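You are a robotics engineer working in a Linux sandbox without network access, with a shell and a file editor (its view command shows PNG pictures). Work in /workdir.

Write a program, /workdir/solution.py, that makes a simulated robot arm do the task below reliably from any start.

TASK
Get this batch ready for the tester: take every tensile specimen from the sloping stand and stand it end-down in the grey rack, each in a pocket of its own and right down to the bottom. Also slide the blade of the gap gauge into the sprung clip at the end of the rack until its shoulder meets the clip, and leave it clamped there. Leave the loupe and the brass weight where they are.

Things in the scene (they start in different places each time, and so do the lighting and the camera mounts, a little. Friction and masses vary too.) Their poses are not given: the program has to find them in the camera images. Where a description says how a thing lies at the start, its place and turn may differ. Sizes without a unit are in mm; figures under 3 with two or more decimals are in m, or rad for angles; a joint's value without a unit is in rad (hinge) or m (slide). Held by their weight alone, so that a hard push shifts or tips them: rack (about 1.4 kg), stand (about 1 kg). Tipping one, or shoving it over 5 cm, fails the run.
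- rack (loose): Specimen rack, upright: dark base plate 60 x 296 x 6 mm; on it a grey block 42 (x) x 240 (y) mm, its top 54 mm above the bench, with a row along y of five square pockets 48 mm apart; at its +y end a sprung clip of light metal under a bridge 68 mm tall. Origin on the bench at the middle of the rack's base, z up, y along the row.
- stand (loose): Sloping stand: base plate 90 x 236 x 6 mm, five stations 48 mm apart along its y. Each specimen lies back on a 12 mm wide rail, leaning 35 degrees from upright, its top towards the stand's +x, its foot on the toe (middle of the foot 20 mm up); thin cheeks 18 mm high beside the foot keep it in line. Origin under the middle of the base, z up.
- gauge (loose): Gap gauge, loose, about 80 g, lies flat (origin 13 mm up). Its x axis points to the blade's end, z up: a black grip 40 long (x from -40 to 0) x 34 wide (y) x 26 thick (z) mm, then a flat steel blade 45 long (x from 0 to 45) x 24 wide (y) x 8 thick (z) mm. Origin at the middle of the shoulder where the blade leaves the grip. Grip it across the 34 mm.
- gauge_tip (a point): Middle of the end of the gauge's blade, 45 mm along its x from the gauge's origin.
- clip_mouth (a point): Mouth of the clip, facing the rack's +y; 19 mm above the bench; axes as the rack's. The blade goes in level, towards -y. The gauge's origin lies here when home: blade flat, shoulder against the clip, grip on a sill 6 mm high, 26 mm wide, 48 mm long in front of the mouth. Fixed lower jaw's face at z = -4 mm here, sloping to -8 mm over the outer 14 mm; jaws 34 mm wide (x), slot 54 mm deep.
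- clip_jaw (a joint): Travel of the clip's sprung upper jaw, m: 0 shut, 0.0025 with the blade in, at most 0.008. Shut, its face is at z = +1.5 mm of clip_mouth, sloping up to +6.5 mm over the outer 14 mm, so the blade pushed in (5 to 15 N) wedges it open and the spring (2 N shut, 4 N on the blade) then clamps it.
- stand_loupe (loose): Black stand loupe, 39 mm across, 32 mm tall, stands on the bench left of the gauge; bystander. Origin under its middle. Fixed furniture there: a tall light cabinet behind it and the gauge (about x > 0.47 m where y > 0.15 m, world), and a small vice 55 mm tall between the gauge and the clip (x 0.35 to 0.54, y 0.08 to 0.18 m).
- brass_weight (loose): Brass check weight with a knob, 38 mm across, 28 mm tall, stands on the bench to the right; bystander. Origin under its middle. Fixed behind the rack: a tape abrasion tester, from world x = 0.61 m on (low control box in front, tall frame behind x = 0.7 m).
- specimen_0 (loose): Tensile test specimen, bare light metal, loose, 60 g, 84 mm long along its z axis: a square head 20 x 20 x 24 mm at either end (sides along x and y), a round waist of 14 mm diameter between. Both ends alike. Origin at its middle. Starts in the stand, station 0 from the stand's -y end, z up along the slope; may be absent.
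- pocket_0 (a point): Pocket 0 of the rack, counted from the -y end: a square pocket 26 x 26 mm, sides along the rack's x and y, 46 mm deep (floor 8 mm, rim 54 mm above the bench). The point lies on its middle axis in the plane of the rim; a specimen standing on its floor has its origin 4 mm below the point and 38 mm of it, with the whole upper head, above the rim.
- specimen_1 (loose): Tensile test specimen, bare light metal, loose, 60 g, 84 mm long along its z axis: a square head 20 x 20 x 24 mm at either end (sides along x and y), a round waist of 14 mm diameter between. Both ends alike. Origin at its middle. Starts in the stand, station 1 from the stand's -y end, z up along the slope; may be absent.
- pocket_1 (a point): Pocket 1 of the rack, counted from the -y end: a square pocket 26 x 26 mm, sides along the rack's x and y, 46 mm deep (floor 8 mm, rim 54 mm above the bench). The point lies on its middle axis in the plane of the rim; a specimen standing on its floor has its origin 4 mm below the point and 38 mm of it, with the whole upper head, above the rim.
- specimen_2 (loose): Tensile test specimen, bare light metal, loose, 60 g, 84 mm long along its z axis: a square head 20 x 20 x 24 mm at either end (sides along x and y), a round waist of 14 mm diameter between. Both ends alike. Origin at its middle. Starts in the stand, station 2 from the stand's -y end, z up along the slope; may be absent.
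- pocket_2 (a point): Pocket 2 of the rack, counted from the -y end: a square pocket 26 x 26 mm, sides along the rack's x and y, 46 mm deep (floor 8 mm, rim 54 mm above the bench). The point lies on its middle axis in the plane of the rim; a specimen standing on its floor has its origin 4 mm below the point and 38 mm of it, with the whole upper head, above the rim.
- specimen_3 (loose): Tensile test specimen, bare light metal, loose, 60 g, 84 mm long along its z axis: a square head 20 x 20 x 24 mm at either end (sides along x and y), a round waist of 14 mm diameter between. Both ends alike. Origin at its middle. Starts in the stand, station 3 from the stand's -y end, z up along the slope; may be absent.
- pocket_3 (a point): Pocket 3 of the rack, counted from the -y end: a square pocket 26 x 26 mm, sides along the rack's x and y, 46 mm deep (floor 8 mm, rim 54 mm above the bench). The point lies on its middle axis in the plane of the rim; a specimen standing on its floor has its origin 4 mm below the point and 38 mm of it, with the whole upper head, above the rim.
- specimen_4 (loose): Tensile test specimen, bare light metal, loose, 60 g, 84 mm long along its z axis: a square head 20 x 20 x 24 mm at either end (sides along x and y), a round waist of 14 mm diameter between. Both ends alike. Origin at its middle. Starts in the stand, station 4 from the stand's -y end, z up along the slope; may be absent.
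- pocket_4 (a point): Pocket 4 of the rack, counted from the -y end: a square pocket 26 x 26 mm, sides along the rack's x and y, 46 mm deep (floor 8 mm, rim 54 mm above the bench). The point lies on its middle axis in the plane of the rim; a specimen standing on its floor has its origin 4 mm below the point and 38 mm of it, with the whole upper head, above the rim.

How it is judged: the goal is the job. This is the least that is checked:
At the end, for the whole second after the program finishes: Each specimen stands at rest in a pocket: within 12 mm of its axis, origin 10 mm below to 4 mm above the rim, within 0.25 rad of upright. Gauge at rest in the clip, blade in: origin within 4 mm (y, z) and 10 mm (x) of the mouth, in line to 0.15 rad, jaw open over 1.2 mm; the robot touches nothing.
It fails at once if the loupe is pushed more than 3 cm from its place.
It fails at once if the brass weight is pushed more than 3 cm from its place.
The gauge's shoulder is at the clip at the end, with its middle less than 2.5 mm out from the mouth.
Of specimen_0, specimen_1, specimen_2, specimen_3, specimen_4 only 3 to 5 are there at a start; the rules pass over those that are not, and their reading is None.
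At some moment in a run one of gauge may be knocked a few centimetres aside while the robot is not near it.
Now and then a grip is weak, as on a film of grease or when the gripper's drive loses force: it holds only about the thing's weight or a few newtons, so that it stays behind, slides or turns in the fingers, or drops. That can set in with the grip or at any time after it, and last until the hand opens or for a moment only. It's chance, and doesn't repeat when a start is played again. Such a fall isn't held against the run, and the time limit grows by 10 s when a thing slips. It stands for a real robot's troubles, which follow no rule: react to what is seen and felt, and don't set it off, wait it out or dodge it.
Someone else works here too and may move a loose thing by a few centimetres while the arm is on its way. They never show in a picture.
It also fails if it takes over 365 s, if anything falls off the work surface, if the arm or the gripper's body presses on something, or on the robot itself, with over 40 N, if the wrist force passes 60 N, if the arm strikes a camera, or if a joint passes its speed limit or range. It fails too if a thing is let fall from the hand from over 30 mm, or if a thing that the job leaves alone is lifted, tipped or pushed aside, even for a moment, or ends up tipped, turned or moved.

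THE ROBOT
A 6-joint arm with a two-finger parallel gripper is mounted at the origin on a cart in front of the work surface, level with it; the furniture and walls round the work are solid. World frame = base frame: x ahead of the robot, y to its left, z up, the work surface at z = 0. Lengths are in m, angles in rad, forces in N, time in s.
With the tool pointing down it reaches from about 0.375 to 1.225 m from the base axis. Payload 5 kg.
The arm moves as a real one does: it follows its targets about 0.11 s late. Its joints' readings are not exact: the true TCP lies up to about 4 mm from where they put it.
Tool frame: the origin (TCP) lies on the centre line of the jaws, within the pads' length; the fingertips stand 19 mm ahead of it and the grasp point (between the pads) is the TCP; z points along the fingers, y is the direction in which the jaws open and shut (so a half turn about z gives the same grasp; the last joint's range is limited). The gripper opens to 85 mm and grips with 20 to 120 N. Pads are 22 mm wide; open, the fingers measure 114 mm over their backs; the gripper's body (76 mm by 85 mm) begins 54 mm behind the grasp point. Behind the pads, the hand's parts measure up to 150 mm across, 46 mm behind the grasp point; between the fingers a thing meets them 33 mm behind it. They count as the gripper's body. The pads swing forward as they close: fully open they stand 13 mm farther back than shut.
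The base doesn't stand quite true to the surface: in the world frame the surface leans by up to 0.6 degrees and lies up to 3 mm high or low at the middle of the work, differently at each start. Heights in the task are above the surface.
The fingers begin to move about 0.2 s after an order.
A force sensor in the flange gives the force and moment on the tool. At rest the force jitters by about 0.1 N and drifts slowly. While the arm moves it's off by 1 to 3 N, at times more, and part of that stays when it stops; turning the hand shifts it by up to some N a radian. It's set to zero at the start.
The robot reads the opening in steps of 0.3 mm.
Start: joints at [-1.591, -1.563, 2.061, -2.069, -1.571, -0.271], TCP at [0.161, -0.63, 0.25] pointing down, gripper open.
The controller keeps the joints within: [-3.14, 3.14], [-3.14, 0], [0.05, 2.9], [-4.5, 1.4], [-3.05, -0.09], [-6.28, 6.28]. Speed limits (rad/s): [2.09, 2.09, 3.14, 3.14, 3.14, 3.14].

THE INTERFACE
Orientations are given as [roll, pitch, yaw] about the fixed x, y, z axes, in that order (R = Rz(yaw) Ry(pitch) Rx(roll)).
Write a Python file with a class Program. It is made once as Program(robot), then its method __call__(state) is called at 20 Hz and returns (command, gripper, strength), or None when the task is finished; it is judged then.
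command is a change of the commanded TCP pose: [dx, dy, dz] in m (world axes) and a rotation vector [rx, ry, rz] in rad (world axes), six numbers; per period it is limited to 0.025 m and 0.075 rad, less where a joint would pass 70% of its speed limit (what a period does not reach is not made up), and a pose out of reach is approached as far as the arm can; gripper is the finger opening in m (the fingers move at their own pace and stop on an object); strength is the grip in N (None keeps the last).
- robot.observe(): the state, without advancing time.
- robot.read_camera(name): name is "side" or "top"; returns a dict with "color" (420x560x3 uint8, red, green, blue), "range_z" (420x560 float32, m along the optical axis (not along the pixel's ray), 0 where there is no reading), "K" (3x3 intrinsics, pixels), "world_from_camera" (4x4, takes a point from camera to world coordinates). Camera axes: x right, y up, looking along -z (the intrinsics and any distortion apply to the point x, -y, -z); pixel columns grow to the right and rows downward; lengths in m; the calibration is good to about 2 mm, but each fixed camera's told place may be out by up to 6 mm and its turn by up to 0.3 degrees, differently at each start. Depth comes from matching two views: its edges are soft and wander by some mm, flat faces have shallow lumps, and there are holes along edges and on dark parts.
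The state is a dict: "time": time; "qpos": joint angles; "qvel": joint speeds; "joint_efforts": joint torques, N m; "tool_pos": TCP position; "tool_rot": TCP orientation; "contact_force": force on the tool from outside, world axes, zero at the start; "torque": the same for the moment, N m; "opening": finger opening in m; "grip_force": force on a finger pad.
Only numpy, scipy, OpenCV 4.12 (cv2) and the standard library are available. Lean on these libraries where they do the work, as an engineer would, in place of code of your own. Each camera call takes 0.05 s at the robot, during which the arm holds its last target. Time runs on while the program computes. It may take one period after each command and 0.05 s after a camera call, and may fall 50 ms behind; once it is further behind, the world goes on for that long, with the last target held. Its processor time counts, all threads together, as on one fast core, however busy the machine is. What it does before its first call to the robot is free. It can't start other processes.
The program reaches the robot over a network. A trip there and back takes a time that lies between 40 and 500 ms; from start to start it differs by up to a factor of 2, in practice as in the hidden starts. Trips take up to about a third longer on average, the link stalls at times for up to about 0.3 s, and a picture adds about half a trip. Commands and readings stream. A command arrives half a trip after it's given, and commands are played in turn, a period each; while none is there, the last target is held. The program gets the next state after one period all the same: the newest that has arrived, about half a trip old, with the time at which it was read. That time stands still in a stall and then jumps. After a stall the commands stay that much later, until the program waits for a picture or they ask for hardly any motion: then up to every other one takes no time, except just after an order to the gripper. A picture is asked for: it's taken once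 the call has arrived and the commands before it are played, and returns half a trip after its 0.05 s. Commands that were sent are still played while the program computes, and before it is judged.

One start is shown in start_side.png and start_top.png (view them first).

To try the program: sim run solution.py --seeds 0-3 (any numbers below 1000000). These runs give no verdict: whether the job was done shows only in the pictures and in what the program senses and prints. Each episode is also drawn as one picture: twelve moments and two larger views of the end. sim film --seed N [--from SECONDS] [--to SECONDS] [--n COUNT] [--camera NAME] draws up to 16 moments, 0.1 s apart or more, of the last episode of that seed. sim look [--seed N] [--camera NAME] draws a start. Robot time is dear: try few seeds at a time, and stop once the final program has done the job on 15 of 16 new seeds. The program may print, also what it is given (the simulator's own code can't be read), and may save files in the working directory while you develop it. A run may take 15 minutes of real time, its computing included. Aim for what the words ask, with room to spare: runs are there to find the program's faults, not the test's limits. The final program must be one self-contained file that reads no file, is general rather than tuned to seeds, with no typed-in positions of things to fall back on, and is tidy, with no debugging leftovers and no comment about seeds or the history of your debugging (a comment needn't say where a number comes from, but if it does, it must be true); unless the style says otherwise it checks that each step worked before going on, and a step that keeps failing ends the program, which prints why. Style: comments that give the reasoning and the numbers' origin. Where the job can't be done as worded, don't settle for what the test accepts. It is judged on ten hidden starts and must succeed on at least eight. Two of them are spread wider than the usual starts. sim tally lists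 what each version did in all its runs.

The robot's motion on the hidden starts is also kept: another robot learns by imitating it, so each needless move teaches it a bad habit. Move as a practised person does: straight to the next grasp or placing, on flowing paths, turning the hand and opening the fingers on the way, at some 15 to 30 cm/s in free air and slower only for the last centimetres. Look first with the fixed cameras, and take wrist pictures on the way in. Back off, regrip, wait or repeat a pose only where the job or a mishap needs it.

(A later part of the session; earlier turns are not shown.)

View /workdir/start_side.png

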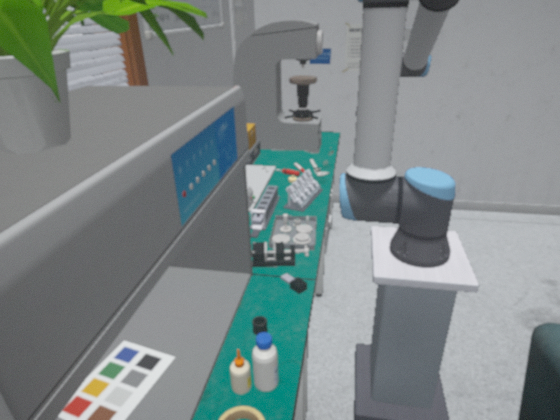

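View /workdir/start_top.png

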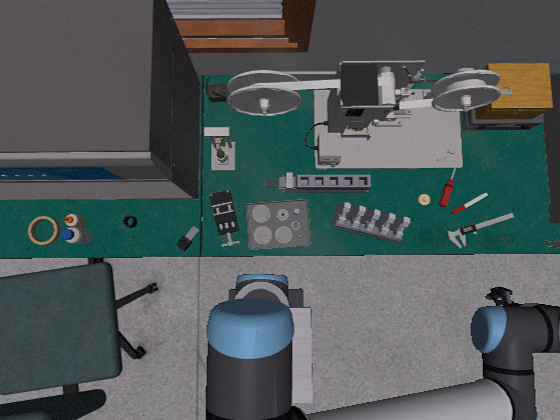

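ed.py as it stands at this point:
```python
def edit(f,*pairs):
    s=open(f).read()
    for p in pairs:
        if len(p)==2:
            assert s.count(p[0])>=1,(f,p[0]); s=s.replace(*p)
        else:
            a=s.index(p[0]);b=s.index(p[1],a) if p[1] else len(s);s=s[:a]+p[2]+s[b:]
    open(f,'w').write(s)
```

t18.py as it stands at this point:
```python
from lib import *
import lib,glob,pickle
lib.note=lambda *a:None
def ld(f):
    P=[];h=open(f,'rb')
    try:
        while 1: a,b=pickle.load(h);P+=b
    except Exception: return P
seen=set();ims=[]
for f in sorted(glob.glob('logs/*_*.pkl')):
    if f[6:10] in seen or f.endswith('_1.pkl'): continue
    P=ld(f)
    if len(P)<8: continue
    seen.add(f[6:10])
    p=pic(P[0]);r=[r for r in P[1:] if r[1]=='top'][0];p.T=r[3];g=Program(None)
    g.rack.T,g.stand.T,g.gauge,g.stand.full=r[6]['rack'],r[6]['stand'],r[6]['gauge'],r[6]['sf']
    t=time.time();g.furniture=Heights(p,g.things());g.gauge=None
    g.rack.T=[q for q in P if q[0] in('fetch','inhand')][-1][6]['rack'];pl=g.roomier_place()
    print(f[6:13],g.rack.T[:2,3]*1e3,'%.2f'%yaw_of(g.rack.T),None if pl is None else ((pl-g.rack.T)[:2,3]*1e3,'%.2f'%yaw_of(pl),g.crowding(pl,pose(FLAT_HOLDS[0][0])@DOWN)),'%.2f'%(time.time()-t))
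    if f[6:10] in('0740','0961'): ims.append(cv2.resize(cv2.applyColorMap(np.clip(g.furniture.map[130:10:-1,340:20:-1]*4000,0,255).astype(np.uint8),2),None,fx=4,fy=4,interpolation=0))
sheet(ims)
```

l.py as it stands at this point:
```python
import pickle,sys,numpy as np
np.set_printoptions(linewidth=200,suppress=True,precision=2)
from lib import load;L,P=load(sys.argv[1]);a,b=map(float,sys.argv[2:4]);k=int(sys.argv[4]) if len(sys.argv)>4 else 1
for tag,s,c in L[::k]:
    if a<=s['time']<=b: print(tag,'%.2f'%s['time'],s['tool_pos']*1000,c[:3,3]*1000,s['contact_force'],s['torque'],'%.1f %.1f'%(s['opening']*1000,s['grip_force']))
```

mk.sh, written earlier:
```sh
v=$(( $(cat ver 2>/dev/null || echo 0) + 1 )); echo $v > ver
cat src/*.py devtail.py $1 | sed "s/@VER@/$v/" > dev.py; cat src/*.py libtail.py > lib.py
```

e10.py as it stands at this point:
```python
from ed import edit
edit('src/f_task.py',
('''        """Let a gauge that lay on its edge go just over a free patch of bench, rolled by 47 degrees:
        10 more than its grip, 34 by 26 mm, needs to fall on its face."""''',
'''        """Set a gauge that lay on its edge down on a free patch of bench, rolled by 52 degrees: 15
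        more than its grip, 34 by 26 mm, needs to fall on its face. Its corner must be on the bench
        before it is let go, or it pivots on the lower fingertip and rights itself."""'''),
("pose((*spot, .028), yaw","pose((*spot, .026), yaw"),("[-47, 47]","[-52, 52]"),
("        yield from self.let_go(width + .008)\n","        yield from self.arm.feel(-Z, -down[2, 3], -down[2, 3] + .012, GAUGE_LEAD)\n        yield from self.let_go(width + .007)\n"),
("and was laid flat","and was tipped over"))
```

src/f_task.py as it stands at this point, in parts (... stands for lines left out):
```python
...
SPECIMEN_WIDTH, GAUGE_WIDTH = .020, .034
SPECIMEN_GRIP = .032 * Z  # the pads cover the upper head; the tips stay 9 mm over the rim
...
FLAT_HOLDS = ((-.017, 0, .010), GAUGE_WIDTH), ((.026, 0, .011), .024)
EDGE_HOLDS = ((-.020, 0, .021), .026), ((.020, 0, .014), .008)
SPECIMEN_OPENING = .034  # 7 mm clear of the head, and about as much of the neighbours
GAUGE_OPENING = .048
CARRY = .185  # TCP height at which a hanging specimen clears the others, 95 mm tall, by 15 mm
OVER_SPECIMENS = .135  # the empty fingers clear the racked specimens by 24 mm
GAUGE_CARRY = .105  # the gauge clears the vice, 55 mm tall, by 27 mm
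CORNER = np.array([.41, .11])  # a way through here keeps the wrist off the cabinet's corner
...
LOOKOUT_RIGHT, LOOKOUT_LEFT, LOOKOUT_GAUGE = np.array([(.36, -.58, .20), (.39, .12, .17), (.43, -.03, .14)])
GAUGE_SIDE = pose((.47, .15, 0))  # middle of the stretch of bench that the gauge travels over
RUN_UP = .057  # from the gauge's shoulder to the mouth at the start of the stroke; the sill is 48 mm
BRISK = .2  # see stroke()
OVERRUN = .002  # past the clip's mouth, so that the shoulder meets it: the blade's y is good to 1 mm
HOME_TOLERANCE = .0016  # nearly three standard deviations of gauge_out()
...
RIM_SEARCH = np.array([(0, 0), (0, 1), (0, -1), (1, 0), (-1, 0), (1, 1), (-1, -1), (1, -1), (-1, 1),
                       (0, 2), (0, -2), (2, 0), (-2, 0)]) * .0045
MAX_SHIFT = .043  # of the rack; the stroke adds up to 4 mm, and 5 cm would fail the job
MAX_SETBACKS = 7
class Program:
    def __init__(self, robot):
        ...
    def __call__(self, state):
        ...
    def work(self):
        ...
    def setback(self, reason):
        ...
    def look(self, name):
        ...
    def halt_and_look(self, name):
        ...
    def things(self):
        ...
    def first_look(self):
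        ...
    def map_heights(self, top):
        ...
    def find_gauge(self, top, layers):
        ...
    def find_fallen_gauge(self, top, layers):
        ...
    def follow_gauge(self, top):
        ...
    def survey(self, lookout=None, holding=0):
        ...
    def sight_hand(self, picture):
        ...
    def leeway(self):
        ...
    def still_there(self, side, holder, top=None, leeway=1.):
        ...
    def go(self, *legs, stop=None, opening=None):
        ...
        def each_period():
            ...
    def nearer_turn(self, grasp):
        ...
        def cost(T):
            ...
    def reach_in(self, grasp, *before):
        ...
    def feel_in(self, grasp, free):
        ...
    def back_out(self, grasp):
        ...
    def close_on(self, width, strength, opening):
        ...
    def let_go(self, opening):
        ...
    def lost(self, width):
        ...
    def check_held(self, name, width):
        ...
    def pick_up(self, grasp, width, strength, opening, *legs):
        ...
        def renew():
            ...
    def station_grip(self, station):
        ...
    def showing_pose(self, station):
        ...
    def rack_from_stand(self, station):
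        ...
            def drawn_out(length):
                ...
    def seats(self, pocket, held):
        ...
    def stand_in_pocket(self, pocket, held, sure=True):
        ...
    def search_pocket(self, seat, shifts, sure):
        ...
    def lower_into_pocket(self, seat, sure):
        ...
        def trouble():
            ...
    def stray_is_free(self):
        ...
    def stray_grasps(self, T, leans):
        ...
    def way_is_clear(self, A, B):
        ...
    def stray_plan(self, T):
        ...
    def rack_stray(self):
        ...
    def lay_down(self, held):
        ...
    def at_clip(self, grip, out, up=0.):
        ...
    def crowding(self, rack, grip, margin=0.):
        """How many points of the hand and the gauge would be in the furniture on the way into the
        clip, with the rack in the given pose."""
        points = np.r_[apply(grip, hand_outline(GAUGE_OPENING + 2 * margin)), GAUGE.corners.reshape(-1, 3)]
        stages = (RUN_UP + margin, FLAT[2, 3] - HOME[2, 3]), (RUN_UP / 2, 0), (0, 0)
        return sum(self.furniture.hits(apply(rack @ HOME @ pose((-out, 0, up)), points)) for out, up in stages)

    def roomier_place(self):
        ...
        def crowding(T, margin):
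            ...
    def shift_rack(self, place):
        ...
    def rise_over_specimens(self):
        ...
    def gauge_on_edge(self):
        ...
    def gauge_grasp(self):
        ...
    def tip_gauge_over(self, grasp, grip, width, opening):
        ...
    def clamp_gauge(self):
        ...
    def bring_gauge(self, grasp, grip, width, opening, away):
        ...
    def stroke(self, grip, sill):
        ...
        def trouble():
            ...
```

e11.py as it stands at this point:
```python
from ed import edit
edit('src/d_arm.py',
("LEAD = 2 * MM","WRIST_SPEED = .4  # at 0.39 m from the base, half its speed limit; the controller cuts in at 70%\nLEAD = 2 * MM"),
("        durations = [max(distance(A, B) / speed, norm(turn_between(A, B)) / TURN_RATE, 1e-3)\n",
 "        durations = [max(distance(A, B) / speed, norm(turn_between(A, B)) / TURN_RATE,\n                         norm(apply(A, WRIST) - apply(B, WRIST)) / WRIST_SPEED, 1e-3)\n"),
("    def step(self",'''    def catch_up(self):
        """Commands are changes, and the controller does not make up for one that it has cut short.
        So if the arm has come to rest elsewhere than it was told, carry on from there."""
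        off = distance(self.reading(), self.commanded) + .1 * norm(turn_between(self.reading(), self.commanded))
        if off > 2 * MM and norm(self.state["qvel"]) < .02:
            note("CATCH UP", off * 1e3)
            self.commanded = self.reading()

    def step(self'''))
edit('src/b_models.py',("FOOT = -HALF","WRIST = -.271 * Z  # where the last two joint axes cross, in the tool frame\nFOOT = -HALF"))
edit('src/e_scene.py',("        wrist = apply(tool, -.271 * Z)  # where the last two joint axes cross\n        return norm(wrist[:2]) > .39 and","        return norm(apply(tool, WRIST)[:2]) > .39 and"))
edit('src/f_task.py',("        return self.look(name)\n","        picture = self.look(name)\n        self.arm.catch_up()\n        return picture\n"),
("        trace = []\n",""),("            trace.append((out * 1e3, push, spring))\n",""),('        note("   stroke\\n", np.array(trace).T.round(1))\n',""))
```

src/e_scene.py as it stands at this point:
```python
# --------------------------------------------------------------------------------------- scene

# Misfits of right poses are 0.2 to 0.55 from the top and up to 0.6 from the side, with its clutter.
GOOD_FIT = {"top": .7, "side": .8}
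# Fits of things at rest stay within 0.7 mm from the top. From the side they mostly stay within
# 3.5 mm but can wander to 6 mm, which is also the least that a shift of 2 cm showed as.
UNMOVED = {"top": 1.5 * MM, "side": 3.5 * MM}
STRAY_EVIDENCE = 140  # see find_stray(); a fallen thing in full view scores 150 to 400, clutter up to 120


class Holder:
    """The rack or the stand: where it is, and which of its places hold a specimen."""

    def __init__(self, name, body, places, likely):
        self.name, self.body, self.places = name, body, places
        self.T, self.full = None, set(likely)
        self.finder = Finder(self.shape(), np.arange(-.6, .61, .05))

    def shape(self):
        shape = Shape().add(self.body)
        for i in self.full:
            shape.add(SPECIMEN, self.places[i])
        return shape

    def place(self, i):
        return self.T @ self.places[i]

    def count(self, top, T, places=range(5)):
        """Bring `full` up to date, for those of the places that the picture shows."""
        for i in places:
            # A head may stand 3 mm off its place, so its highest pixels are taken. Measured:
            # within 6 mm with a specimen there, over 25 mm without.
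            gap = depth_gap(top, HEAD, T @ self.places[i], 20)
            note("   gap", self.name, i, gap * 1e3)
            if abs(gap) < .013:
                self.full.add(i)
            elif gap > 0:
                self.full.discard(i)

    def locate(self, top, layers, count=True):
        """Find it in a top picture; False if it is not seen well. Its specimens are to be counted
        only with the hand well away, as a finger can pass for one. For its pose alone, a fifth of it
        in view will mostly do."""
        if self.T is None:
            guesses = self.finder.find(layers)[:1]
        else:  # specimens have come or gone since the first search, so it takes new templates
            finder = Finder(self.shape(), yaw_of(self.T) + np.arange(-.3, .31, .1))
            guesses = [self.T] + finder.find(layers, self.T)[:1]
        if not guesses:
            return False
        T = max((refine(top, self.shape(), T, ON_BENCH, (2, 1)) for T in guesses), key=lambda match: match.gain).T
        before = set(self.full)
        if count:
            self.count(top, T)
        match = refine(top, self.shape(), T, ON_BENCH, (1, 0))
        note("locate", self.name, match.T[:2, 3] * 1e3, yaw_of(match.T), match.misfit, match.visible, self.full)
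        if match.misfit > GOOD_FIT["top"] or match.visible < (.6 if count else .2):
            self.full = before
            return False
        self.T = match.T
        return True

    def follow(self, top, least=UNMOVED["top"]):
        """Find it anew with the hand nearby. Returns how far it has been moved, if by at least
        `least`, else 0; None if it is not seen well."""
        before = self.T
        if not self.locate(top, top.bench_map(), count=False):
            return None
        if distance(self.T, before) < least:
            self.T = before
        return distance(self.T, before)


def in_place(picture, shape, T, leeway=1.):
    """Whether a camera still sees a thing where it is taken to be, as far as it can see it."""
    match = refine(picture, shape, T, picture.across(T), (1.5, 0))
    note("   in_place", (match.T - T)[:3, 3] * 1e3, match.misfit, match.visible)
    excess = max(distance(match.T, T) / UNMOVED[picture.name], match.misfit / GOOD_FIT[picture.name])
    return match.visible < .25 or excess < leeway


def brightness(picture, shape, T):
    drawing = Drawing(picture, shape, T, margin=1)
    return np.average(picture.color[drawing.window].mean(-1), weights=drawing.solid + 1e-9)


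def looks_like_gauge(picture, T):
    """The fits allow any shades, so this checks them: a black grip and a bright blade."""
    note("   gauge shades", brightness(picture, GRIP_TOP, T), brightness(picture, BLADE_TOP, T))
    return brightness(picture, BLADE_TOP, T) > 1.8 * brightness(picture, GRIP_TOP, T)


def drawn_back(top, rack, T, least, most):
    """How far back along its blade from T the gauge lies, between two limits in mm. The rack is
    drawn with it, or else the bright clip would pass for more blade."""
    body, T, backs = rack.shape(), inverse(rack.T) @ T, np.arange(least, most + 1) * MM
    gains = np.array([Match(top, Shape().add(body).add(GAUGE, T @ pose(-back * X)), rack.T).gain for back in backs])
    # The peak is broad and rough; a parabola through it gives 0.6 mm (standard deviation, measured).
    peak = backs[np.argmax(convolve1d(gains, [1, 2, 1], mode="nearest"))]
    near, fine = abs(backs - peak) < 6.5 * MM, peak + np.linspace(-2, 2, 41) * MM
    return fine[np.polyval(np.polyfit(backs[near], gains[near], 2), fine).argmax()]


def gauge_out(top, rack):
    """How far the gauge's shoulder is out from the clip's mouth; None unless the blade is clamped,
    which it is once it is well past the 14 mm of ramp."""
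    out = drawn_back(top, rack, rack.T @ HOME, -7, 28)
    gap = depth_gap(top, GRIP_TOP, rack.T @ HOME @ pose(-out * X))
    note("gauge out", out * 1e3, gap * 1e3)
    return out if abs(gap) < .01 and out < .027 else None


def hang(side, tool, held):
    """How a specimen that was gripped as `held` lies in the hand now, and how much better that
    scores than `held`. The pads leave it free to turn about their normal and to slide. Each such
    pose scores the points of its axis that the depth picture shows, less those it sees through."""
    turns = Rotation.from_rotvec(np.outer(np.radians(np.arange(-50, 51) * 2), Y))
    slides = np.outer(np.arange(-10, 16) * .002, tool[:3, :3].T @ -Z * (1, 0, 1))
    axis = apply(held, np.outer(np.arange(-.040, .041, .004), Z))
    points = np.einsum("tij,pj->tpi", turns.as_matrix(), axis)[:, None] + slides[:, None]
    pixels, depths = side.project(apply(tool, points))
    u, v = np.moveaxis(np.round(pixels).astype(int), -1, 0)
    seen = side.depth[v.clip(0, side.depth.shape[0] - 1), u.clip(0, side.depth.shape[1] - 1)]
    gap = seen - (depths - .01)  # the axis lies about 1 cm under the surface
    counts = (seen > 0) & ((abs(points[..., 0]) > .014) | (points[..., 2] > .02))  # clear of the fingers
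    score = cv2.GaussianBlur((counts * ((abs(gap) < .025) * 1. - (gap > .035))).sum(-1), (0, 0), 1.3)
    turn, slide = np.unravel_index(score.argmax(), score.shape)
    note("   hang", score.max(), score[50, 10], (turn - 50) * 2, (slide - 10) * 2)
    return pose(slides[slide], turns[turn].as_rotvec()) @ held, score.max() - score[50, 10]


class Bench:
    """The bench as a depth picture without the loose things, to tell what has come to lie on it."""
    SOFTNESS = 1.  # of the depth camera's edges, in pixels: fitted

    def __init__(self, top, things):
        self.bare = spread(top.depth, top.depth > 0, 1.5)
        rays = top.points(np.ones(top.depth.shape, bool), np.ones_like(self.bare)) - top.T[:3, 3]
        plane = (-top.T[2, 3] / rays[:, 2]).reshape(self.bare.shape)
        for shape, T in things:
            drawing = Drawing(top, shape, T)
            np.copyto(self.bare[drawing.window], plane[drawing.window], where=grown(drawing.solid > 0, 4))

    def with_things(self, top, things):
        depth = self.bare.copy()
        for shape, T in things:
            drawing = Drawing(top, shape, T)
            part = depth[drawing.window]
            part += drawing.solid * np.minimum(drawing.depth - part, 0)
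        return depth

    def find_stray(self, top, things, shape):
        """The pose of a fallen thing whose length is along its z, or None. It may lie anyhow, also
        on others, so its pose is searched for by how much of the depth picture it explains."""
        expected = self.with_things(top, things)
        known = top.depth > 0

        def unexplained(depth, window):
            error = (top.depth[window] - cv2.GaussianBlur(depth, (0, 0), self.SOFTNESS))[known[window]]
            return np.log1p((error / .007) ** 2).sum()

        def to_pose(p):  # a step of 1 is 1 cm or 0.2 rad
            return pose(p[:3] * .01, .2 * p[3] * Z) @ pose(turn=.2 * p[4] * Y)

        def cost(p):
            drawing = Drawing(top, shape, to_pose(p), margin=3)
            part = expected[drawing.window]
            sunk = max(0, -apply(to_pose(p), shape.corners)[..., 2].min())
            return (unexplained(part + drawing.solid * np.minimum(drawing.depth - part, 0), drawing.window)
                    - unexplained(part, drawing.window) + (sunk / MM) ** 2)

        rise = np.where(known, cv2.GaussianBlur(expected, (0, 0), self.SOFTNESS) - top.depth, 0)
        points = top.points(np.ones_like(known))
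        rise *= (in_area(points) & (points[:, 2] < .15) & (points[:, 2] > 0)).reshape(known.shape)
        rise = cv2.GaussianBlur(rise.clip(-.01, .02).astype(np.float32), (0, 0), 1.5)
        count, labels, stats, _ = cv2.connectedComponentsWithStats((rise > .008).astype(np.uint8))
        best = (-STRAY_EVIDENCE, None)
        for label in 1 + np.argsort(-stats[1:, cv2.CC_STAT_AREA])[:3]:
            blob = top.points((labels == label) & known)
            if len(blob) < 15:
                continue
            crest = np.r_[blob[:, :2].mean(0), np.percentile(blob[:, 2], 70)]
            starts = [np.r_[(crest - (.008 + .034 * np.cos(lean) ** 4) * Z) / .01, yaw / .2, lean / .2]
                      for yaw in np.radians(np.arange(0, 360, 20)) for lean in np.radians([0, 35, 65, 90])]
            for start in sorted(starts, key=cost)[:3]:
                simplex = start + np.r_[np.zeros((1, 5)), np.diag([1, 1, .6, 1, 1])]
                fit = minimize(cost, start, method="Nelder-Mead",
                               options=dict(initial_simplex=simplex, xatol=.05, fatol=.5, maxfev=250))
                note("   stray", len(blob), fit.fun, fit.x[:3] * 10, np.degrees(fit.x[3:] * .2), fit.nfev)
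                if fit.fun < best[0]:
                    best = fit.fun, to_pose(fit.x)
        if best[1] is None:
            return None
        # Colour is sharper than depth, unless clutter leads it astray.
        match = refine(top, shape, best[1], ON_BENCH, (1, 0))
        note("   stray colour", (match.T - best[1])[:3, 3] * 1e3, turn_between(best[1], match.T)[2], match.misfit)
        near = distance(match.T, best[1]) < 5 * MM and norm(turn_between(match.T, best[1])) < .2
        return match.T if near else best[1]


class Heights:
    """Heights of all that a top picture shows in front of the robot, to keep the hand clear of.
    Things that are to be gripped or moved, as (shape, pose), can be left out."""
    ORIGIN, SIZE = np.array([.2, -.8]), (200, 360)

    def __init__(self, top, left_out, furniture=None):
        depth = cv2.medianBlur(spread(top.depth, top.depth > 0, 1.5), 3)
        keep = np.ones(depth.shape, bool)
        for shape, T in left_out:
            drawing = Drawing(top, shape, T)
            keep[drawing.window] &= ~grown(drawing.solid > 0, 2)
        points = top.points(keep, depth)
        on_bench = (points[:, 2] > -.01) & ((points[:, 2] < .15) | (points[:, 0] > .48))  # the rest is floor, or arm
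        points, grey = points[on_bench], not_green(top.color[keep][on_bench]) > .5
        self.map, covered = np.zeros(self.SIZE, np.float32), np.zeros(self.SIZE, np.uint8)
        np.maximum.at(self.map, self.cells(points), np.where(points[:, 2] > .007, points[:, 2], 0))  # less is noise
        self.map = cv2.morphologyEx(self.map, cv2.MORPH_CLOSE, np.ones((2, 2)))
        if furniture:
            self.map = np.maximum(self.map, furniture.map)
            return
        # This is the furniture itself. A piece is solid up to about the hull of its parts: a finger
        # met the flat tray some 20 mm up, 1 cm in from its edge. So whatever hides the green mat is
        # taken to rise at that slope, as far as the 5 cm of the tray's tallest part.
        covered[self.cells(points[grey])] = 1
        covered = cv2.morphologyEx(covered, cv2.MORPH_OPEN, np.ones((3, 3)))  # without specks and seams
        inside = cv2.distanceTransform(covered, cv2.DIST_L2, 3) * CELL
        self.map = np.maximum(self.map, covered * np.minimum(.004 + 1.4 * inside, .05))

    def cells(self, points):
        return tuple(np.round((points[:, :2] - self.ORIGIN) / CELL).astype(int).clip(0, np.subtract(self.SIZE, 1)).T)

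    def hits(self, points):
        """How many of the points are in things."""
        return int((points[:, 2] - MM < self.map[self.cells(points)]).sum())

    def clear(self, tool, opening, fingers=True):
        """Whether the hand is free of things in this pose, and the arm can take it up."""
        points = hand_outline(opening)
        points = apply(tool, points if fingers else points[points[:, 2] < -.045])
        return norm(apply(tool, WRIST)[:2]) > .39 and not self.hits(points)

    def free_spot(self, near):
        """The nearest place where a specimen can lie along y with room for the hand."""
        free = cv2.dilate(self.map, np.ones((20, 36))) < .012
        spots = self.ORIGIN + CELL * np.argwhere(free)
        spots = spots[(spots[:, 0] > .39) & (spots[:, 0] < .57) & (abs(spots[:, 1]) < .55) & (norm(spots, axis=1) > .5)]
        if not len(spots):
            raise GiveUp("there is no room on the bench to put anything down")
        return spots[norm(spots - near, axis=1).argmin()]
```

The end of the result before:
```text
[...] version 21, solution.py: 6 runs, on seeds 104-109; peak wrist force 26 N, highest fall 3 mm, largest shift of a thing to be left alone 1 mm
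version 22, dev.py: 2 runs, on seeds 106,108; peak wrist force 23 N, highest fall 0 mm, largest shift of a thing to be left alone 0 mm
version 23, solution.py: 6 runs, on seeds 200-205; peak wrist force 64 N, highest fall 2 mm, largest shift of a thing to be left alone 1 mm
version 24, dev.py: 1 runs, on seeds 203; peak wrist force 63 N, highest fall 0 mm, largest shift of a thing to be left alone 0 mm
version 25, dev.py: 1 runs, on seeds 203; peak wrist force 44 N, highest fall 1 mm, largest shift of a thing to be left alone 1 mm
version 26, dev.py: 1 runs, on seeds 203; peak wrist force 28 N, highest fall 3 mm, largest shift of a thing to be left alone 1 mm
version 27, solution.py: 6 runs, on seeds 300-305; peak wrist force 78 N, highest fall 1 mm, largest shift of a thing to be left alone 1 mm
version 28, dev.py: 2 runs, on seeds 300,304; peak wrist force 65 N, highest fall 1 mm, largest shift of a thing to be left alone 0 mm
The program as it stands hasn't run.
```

```bash
cd /workdir && export OMP_NUM_THREADS=1 && cat > e17.py <<'E'
from ed import edit
edit('src/f_task.py',
("""        points = np.r_[apply(grip, hand_outline(GAUGE_OPENING + 2 * margin)), GAUGE.corners.reshape(-1, 3)]
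""","""        gauge = GAUGE.corners.reshape(-1, 3) + 2 * MM * Z  # raised, as it is meant to touch the bench
        points = np.r_[apply(grip, hand_outline(GAUGE_OPENING + 2 * margin)), gauge]
"""))
edit('src/e_scene.py',
("""        covered = cv2.morphologyEx(covered, cv2.MORPH_OPEN, np.ones((3, 3)))  # without specks and seams
""","""        for operation in cv2.MORPH_OPEN, cv2.MORPH_CLOSE:  # without specks, seams and pinholes
            covered = cv2.morphologyEx(covered, operation, np.ones((3, 3)))
"""))
E
python3 e17.py && sh mk.sh && python3 t18.py
```

View /workdir/top.png

```text
0436_10 [ 574.9 -220.5] 0.06 None 0.04
0740_23 [ 536.  -335.5] 0.04 (array([  9.4, -11.9]), '-0.02', 0) 0.07
0961_20 [ 550.6 -117.2] 0.01 (array([  4.6, -24. ]), '-0.02', 0) 0.06
2580_18 [ 547.4 -186.8] -0.02 None 0.03
3413_8. [ 554.  -164.6] 0.06 None 0.03
3597_18 [ 560.6 -311.1] -0.01 None 0.03
4195_5. [ 561.1 -272.2] -0.06 None 0.03
4498_23 [ 525.4 -355.2] 0.04 (array([ 13.8, -12.1]), '-0.05', 0) 0.06
4791_7. [ 544.8 -260.9] -0.04 None 0.03
5061_9. [ 571.  -201.6] -0.07 None 0.03
5548_8. [ 560.6 -220.9] 0.06 None 0.03
5816_3. [ 560.3 -184.3] 0.05 None 0.03
6934_5. [ 549.1 -242.6] 0.04 (array([4.4, 0.1]), '0.01', 0) 0.06
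7717_5. [ 551.6 -230.4] -0.05 None 0.04
8079_5. [ 549.2 -178.3] -0.06 None 0.03
8563_3. [ 555.9 -229.9] -0.02 None 0.03
9228_10 [ 556.7 -156.9] -0.07 None 0.03
9305_3. [ 563.7 -315.4] -0.07 None 0.03
9745_9. [ 556.1 -240.2] -0.02 None 0.03
9831_3. [ 551.3 -300.5] -0.04 None 0.04
```

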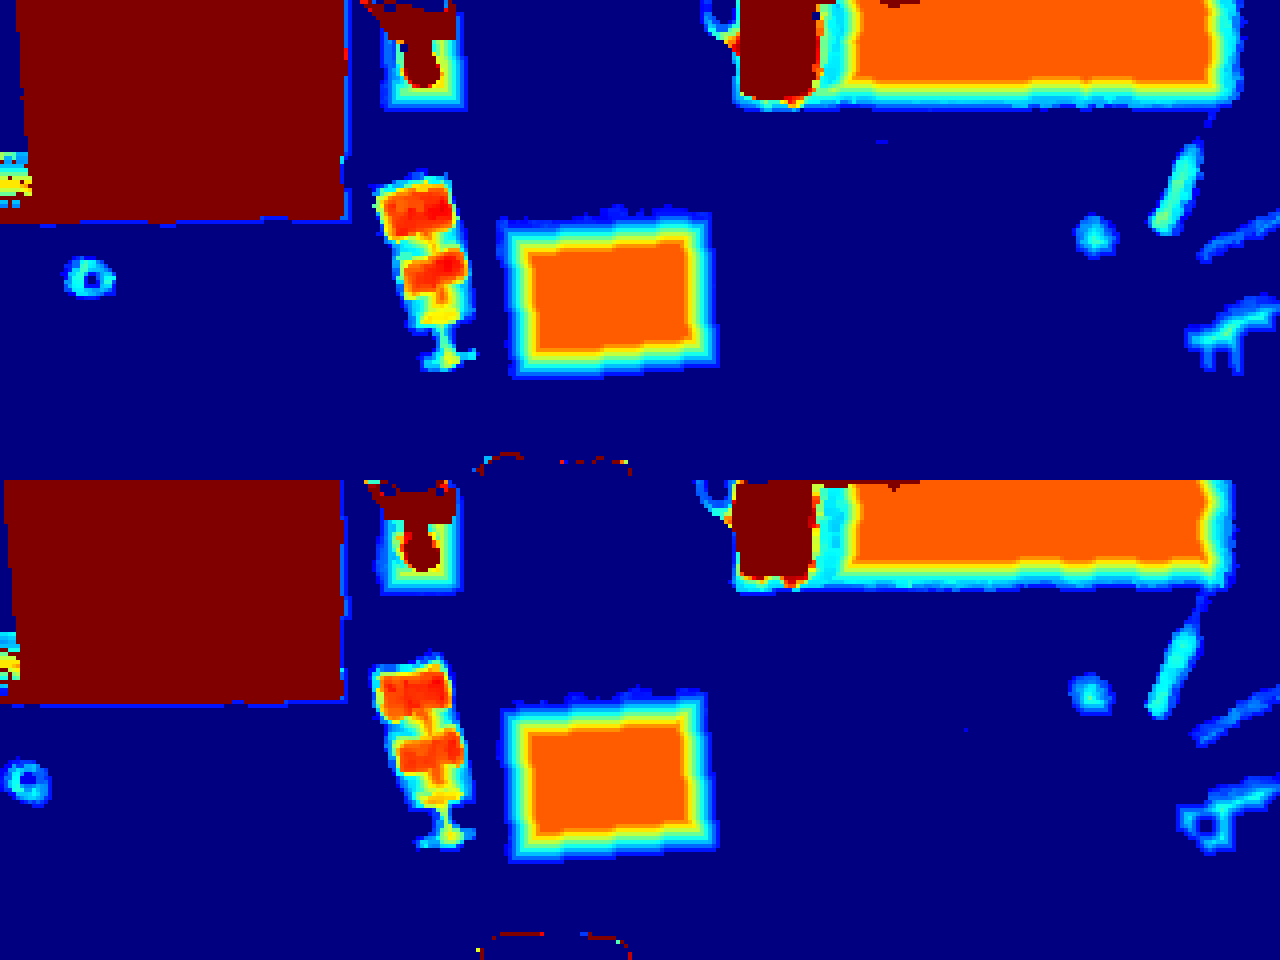

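```bash
cd /workdir && export OMP_NUM_THREADS=1 && sim run dev.py --seeds 300,305 2>&1 | cut -c1-200 | tail -120
```

```text
seed 300: ran (76.12 s, 3.13 s of it while the program computed)
  peaks (forces smoothed over 0.04 s; joint_speed as a share of its limit): {'wrist_N': 23.05, 'joint_speed': 0.41}; upsets: ['rack was moved 15 mm at 3.0 s']
  printed:
    /workdir/logs/r4498_25.pkl
    0.3 locate stand [ 406.78 -285.4 ] -0.097 0.217 1.000 {0, 1, 2, 3, 4}
    0.3 locate rack [ 539.17 -348.74] 0.039 0.172 1.000 set()
    0.3 gauge [371.45 264.77] -0.140 0.176 1.000 3.032
    4.1 locate rack [ 525.44 -355.22] 0.038 0.201 0.628 set()
    At 14 s: weak grip, gripping again
    45.8 gauge grasp 0.000 0.034 0 0.014
    At 46 s: shifting the rack by 18 mm to make room in front of the clip
    53.5 locate rack [ 538.75 -367.31] -0.048 0.223 1.000 {0, 1, 2, 3, 4}
    53.5 locate stand [ 407.1  -285.36] -0.100 0.171 1.000 set()
    53.5 gauge out 1.600 26.636
    53.5 gauge [419.   484.81] -1.939 0.317 1.000 14.082
    53.5 gauge [420.18 484.13] -1.887 0.316 1.000 14.708
    53.5 gauge [406.1  498.59] -2.710 0.326 1.000 14.138
    53.5 gauge [416.74 486.52] -2.072 0.320 1.000 13.513
    At 53 s: the gauge is nowhere to be seen
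    58.5 locate rack [ 538.71 -367.32] -0.048 0.224 1.000 {0, 1, 2, 3, 4}
    58.5 locate stand [ 407.05 -285.34] -0.100 0.170 1.000 set()
    58.5 gauge out 0.700 26.656
    58.5 gauge [371.58 264.91] -0.141 0.168 1.000 3.136
    58.5 edge 346.208 482.516
    58.5 gauge grasp 0.000 0.034 0 0.014
    58.5 gauge grasp 0.000 0.034 0 0.014
    69.9 touch True 0.395 False
    74.3 locate rack [ 538.79 -368.73] -0.049 0.283 1.000 {0, 1, 2, 3, 4}
    74.3 locate stand [ 407.06 -285.42] -0.099 0.164 1.000 set()
    74.3 gauge out 0.600 0.890
    Done: 5 specimens in the rack, the gauge in the clip.
seed 305: ran (89.82 s, 2.87 s of it while the program computed)
  peaks (forces smoothed over 0.04 s; joint_speed as a share of its limit): {'wrist_N': 24.71, 'joint_speed': 0.36}; upsets: ['rack was moved 32 mm at 8.6 s', 'gauge knocked at 14.9 s']
  printed:
    /workdir/logs/r3105_25.pkl
    0.2 locate stand [ 444.14 -373.56] -0.053 0.319 1.000 {0, 1, 2, 3, 4}
    0.2 locate rack [ 560.47 -127.26] 0.007 0.317 1.000 set()
    0.2 gauge [408.89 265.66] -0.261 0.222 1.000 0.492
    At 6 s: weak grip, gripping again
    9.7 locate rack [547.89 -98.14] 0.006 0.426 0.659 set()
    45.8 gauge [421.05 309.05] 0.087 0.247 1.000 1.644
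    46.0 gauge grasp 0.000 0.034 0 0.014
    At 46 s: shifting the rack by 43 mm to make room in front of the clip
    53.0 locate rack [ 554.63 -139.67] -0.037 0.387 1.000 {0, 1, 2, 3, 4}
    53.0 locate stand [ 444.21 -372.67] -0.056 0.247 1.000 set()
    53.0 gauge out -1.200 29.950
    53.0 gauge [420.92 309.09] 0.089 0.256 1.000 1.592
    53.0 edge 441.560 586.773
    At 53 s: there is no room for the hand over the gauge
    57.1 locate rack [ 554.62 -139.68] -0.037 0.382 1.000 {0, 1, 2, 3, 4}
    57.1 locate stand [ 444.12 -372.68] -0.056 0.242 1.000 set()
    57.1 gauge out -1.200 26.696
    57.1 gauge [421.   308.99] 0.087 0.248 1.000 1.199
    57.1 edge 441.679 596.542
    57.1 gauge grasp 0.000 0.034 0 0.014
    57.1 gauge grasp 0.000 0.034 0 0.014
    66.8 sag -0.480 2.700
    84.5 touch True 0.822 False
    88.1 locate rack [ 554.57 -141.46] -0.036 0.495 1.000 {0, 1, 2, 3, 4}
    88.1 locate stand [ 444.16 -372.68] -0.056 0.245 1.000 set()
    88.1 gauge out 0.000 -0.580
    Done: 5 specimens in the rack, the gauge in the clip.
seed 300 drawn, picture: /workdir/pics/film_80_300.png
seed 305 drawn, picture: /workdir/pics/film_80_305.png
2 run
```

View /workdir/pics/film_80_305.png

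```bash
cd /workdir && export OMP_NUM_THREADS=1 && cat > t19.py <<'E'
from lib import *
import lib
lib.note=lambda *a:None
L,P=load('3105_25')
p=pic(P[0]);r=[r for r in P[1:] if r[1]=='top'][0];p.T=r[3];g=Program(None)
g.rack.T,g.stand.T,g.gauge,g.stand.full=r[6]['rack'],r[6]['stand'],r[6]['gauge'],r[6]['sf']
F=Heights(p,g.things())
rack=[q for q in P if q[0]=='ingauge'][-1][6]['rack']
grip=pose(.0027*X)@pose(FLAT_HOLDS[0][0])@DOWN
for nm,pts in (('hand',apply(grip,hand_outline(GAUGE_OPENING))),('gauge',GAUGE.corners.reshape(-1,3)+2*MM*Z)):
  for out,up in (RUN_UP, FLAT[2, 3] - HOME[2, 3]), (RUN_UP / 2, 0), (0, 0):
    q=apply(rack@HOME@pose((-out,0,up)),pts);m=q[:,2]-MM<F.map[F.cells(q)]
    print(nm,out,m.sum(),(q[m]*1e3)[:6],F.map[F.cells(q[m])][:6]*1e3)
E
python3 t19.py; python3 l.py 3105_25 46 53 4
```

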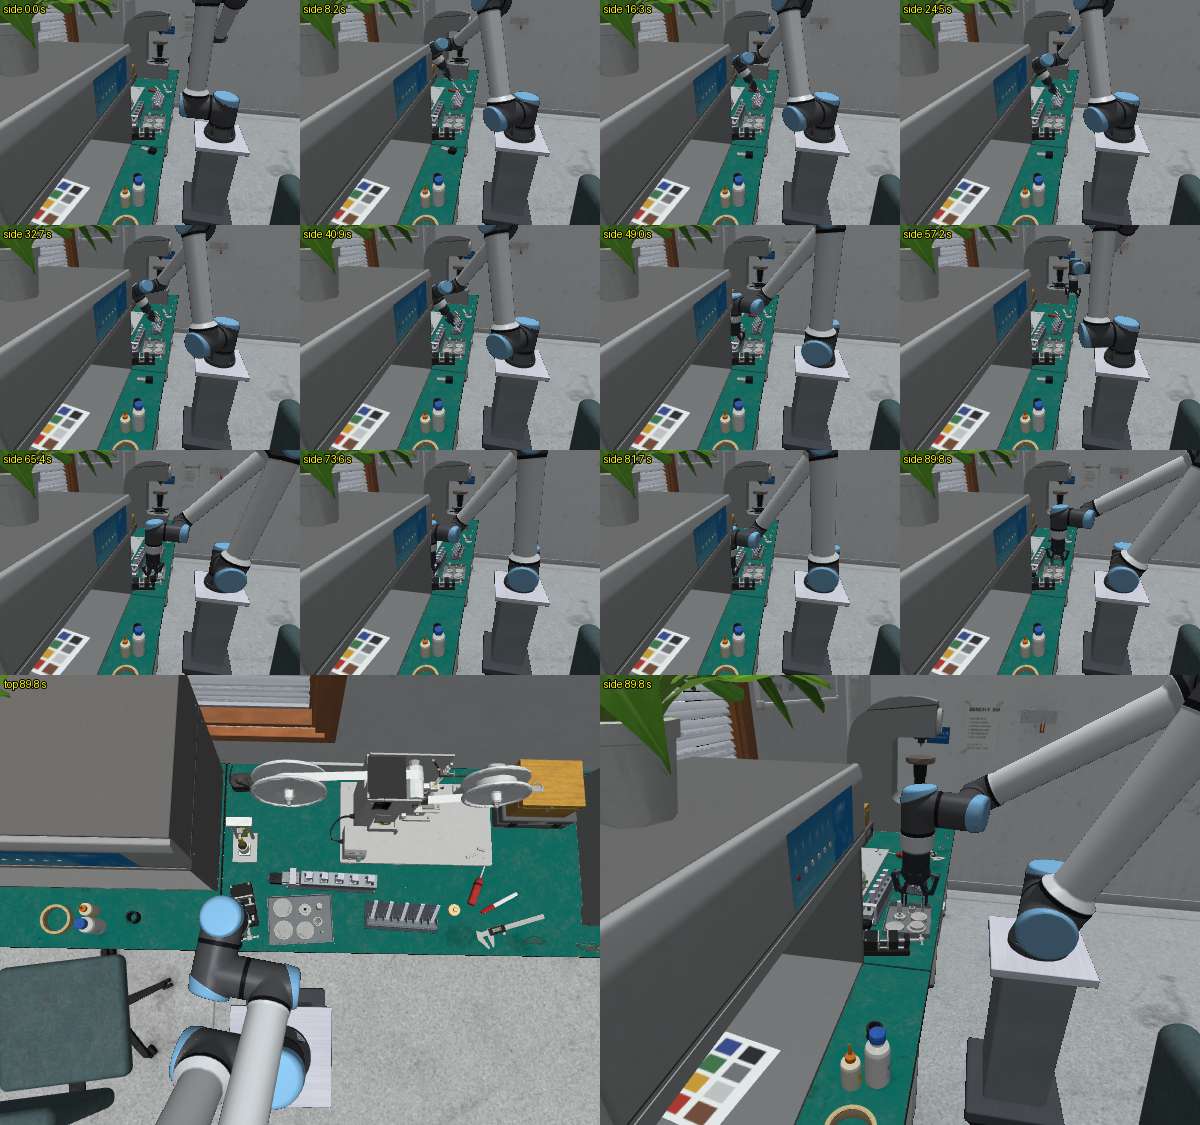

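```text
hand 0.057 0 [] []
hand 0.0285 0 [] []
hand 0 0 [] []
gauge 0.057 3 [[547.  113.8   2. ]
 [547.  113.8   2. ]
 [547.  113.8   2. ]] [15.7 15.7 15.7]
gauge 0.0285 0 [] []
gauge 0 0 [] []
shift 46.04 [542.7 -31.1  82.3] [542.7 -31.1  82.7] [1.1 3.1 0.3] [0. 0. 0.] 34.0 0.0
shift 46.24 [542.7 -31.1  82.3] [542.7 -31.2 108.2] [0.9 3.4 0.3] [0. 0. 0.] 34.0 0.0
shift 46.44 [542.4 -31.1  92.2] [542.8 -28.2 133.3] [ 0.3  2.7 -1.7] [0. 0. 0.] 34.0 0.0
shift 46.63 [543.  -30.5 123.4] [542.7 -21.9 133.8] [0.9 1.8 0.9] [-0.  0.  0.] 34.0 0.0
shift 46.83 [542.9 -25.5 133.6] [542.7 -15.6 133.9] [0.5 3.6 0.4] [0. 0. 0.] 46.0 0.0
shift 47.04 [542.7 -18.9 133.9] [542.7  -9.2 133.9] [0.8 3.3 1. ] [ 0. -0.  0.] 65.0 0.0
shift 47.24 [542.7 -12.5 133.9] [542.7  -2.8 134. ] [-0.4  3.9 -0. ] [0.  0.  0.1] 65.0 0.0
shift 47.42 [542.7  -6.7 134. ] [542.6   3.5 134. ] [-1.3  4.6 -0.9] [0.  0.  0.1] 65.0 0.0
shift 47.63 [542.6  -0.  134. ] [542.6   9.9 134.1] [-0.7  4.5  0.7] [0.  0.  0.1] 65.0 0.0
shift 47.84 [542.6   6.6 134.1] [542.6  16.1 132.4] [-1.6  4.9 -0.2] [0.  0.  0.1] 65.0 0.0
shift 48.04 [542.6  12.9 134. ] [542.5  18.7 104. ] [-2.6  5.4  0.9] [0.  0.  0.1] 65.0 0.0
shift 48.23 [542.9  17.4 123.2] [542.5  18.8  91.2] [-3.3  4.9  1.8] [0.1 0.  0.1] 65.0 0.0
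shift 48.43 [542.3  18.8  95.6] [542.5  18.9  85.8] [-3.4  5.3 -0.6] [0.  0.  0.1] 65.0 0.0
shift 48.63 [542.5  18.8  90.1] [542.4  19.   69.1] [-2.5  4.7  1.6] [0.  0.  0.1] 65.0 0.0
shift 48.83 [542.6  18.9  78.5] [542.4  19.1  61.3] [-3.1  4.5  1.1] [0.  0.  0.1] 65.0 0.0
shift 49.02 [542.3  19.1  64.8] [542.4  19.1  61.2] [-2.1  5.5 -0.2] [0.  0.  0.1] 65.0 0.0
shift 49.24 [542.4  19.1  61.2] [542.4  19.1  61.2] [-2.5  4.6  0.5] [0.  0.  0.1] 65.0 0.0
shift 49.44 [542.7  19.   61.5] [542.5  19.   61.2] [-4.1  5.2  8.5] [ 0.1  0.9 -0.2] 50.9 63.4
shift 49.63 [542.7  19.   61.5] [543.7  14.7  61.1] [-4.2  6.2  9.8] [ 0.4  1.  -0.2] 50.9 63.5
shift 49.83 [543.1  17.9  61.5] [546.2   6.1  61.1] [-3.8 11.6 11.4] [ 1.9  1.  -0. ] 50.9 63.7
shift 50.04 [545.2  10.8  61.4] [548.7  -2.5  61. ] [-3.4 11.7 10.3] [1.7 0.8 0. ] 50.9 63.7
shift 50.23 [547.6   2.5  61.3] [551.2 -11.2  60.9] [-3.  11.1 10.4] [1.7 0.8 0. ] 50.9 63.7
shift 50.43 [550.1  -6.1  61.3] [553.7 -19.6  60.8] [-3.3 11.6 10.3] [ 1.7  0.8 -0. ] 50.9 63.7
shift 50.64 [552.7 -15.1  61.2] [554.7 -23.1  60.8] [-4.  11.6 10.6] [1.7 0.8 0. ] 50.9 63.7
shift 50.84 [554.6 -21.5  61.1] [554.7 -23.1  60.8] [-3.4 11.3  9.8] [1.6 0.8 0. ] 50.9 63.7
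shift 51.03 [555.  -22.9  61.1] [554.7 -23.1  60.8] [-3.6 11.3 10.2] [1.7 0.8 0. ] 50.9 63.6
shift 51.24 [554.7 -23.1  60.8] [554.7 -23.2  68.2] [-2.3  5.3  0.1] [0.  0.  0.1] 65.0 0.0
shift 51.44 [554.6 -23.1  61.8] [548.3 -18.2 106.4] [-2.6  5.3 -1. ] [0.  0.  0.1] 65.0 0.0
shift 51.62 [553.9 -22.7  81.6] [514.6   9.6 124.9] [1.  5.3 0.2] [-0.  -0.   0.1] 65.0 0.0
shift 51.84 [535.1  -7.1 116. ] [475.8  41.4 138.6] [-1.4  4.   1.4] [-0.1 -0.1  0.1] 65.0 0.0
shift 52.03 [499.4  22.3 130.6] [437.1  73.3 152.2] [-1.9  6.1  0.5] [0.  0.  0.1] 65.0 0.0
shift 52.23 [460.6  54.2 144.2] [399.8 104.  165.3] [-1.6  3.7 -1.7] [0.  0.  0.1] 65.0 0.0
shift 52.43 [422.   86.1 157.8] [385.8 115.5 170.3] [0.3 4.2 0.5] [0.  0.1 0.1] 65.0 0.0
survey 52.64 [391.4 111.1 168.4] [385.7 115.6 170.3] [-2.2  6.8  0.3] [0.2 0.2 0.1] 65.0 0.0
```

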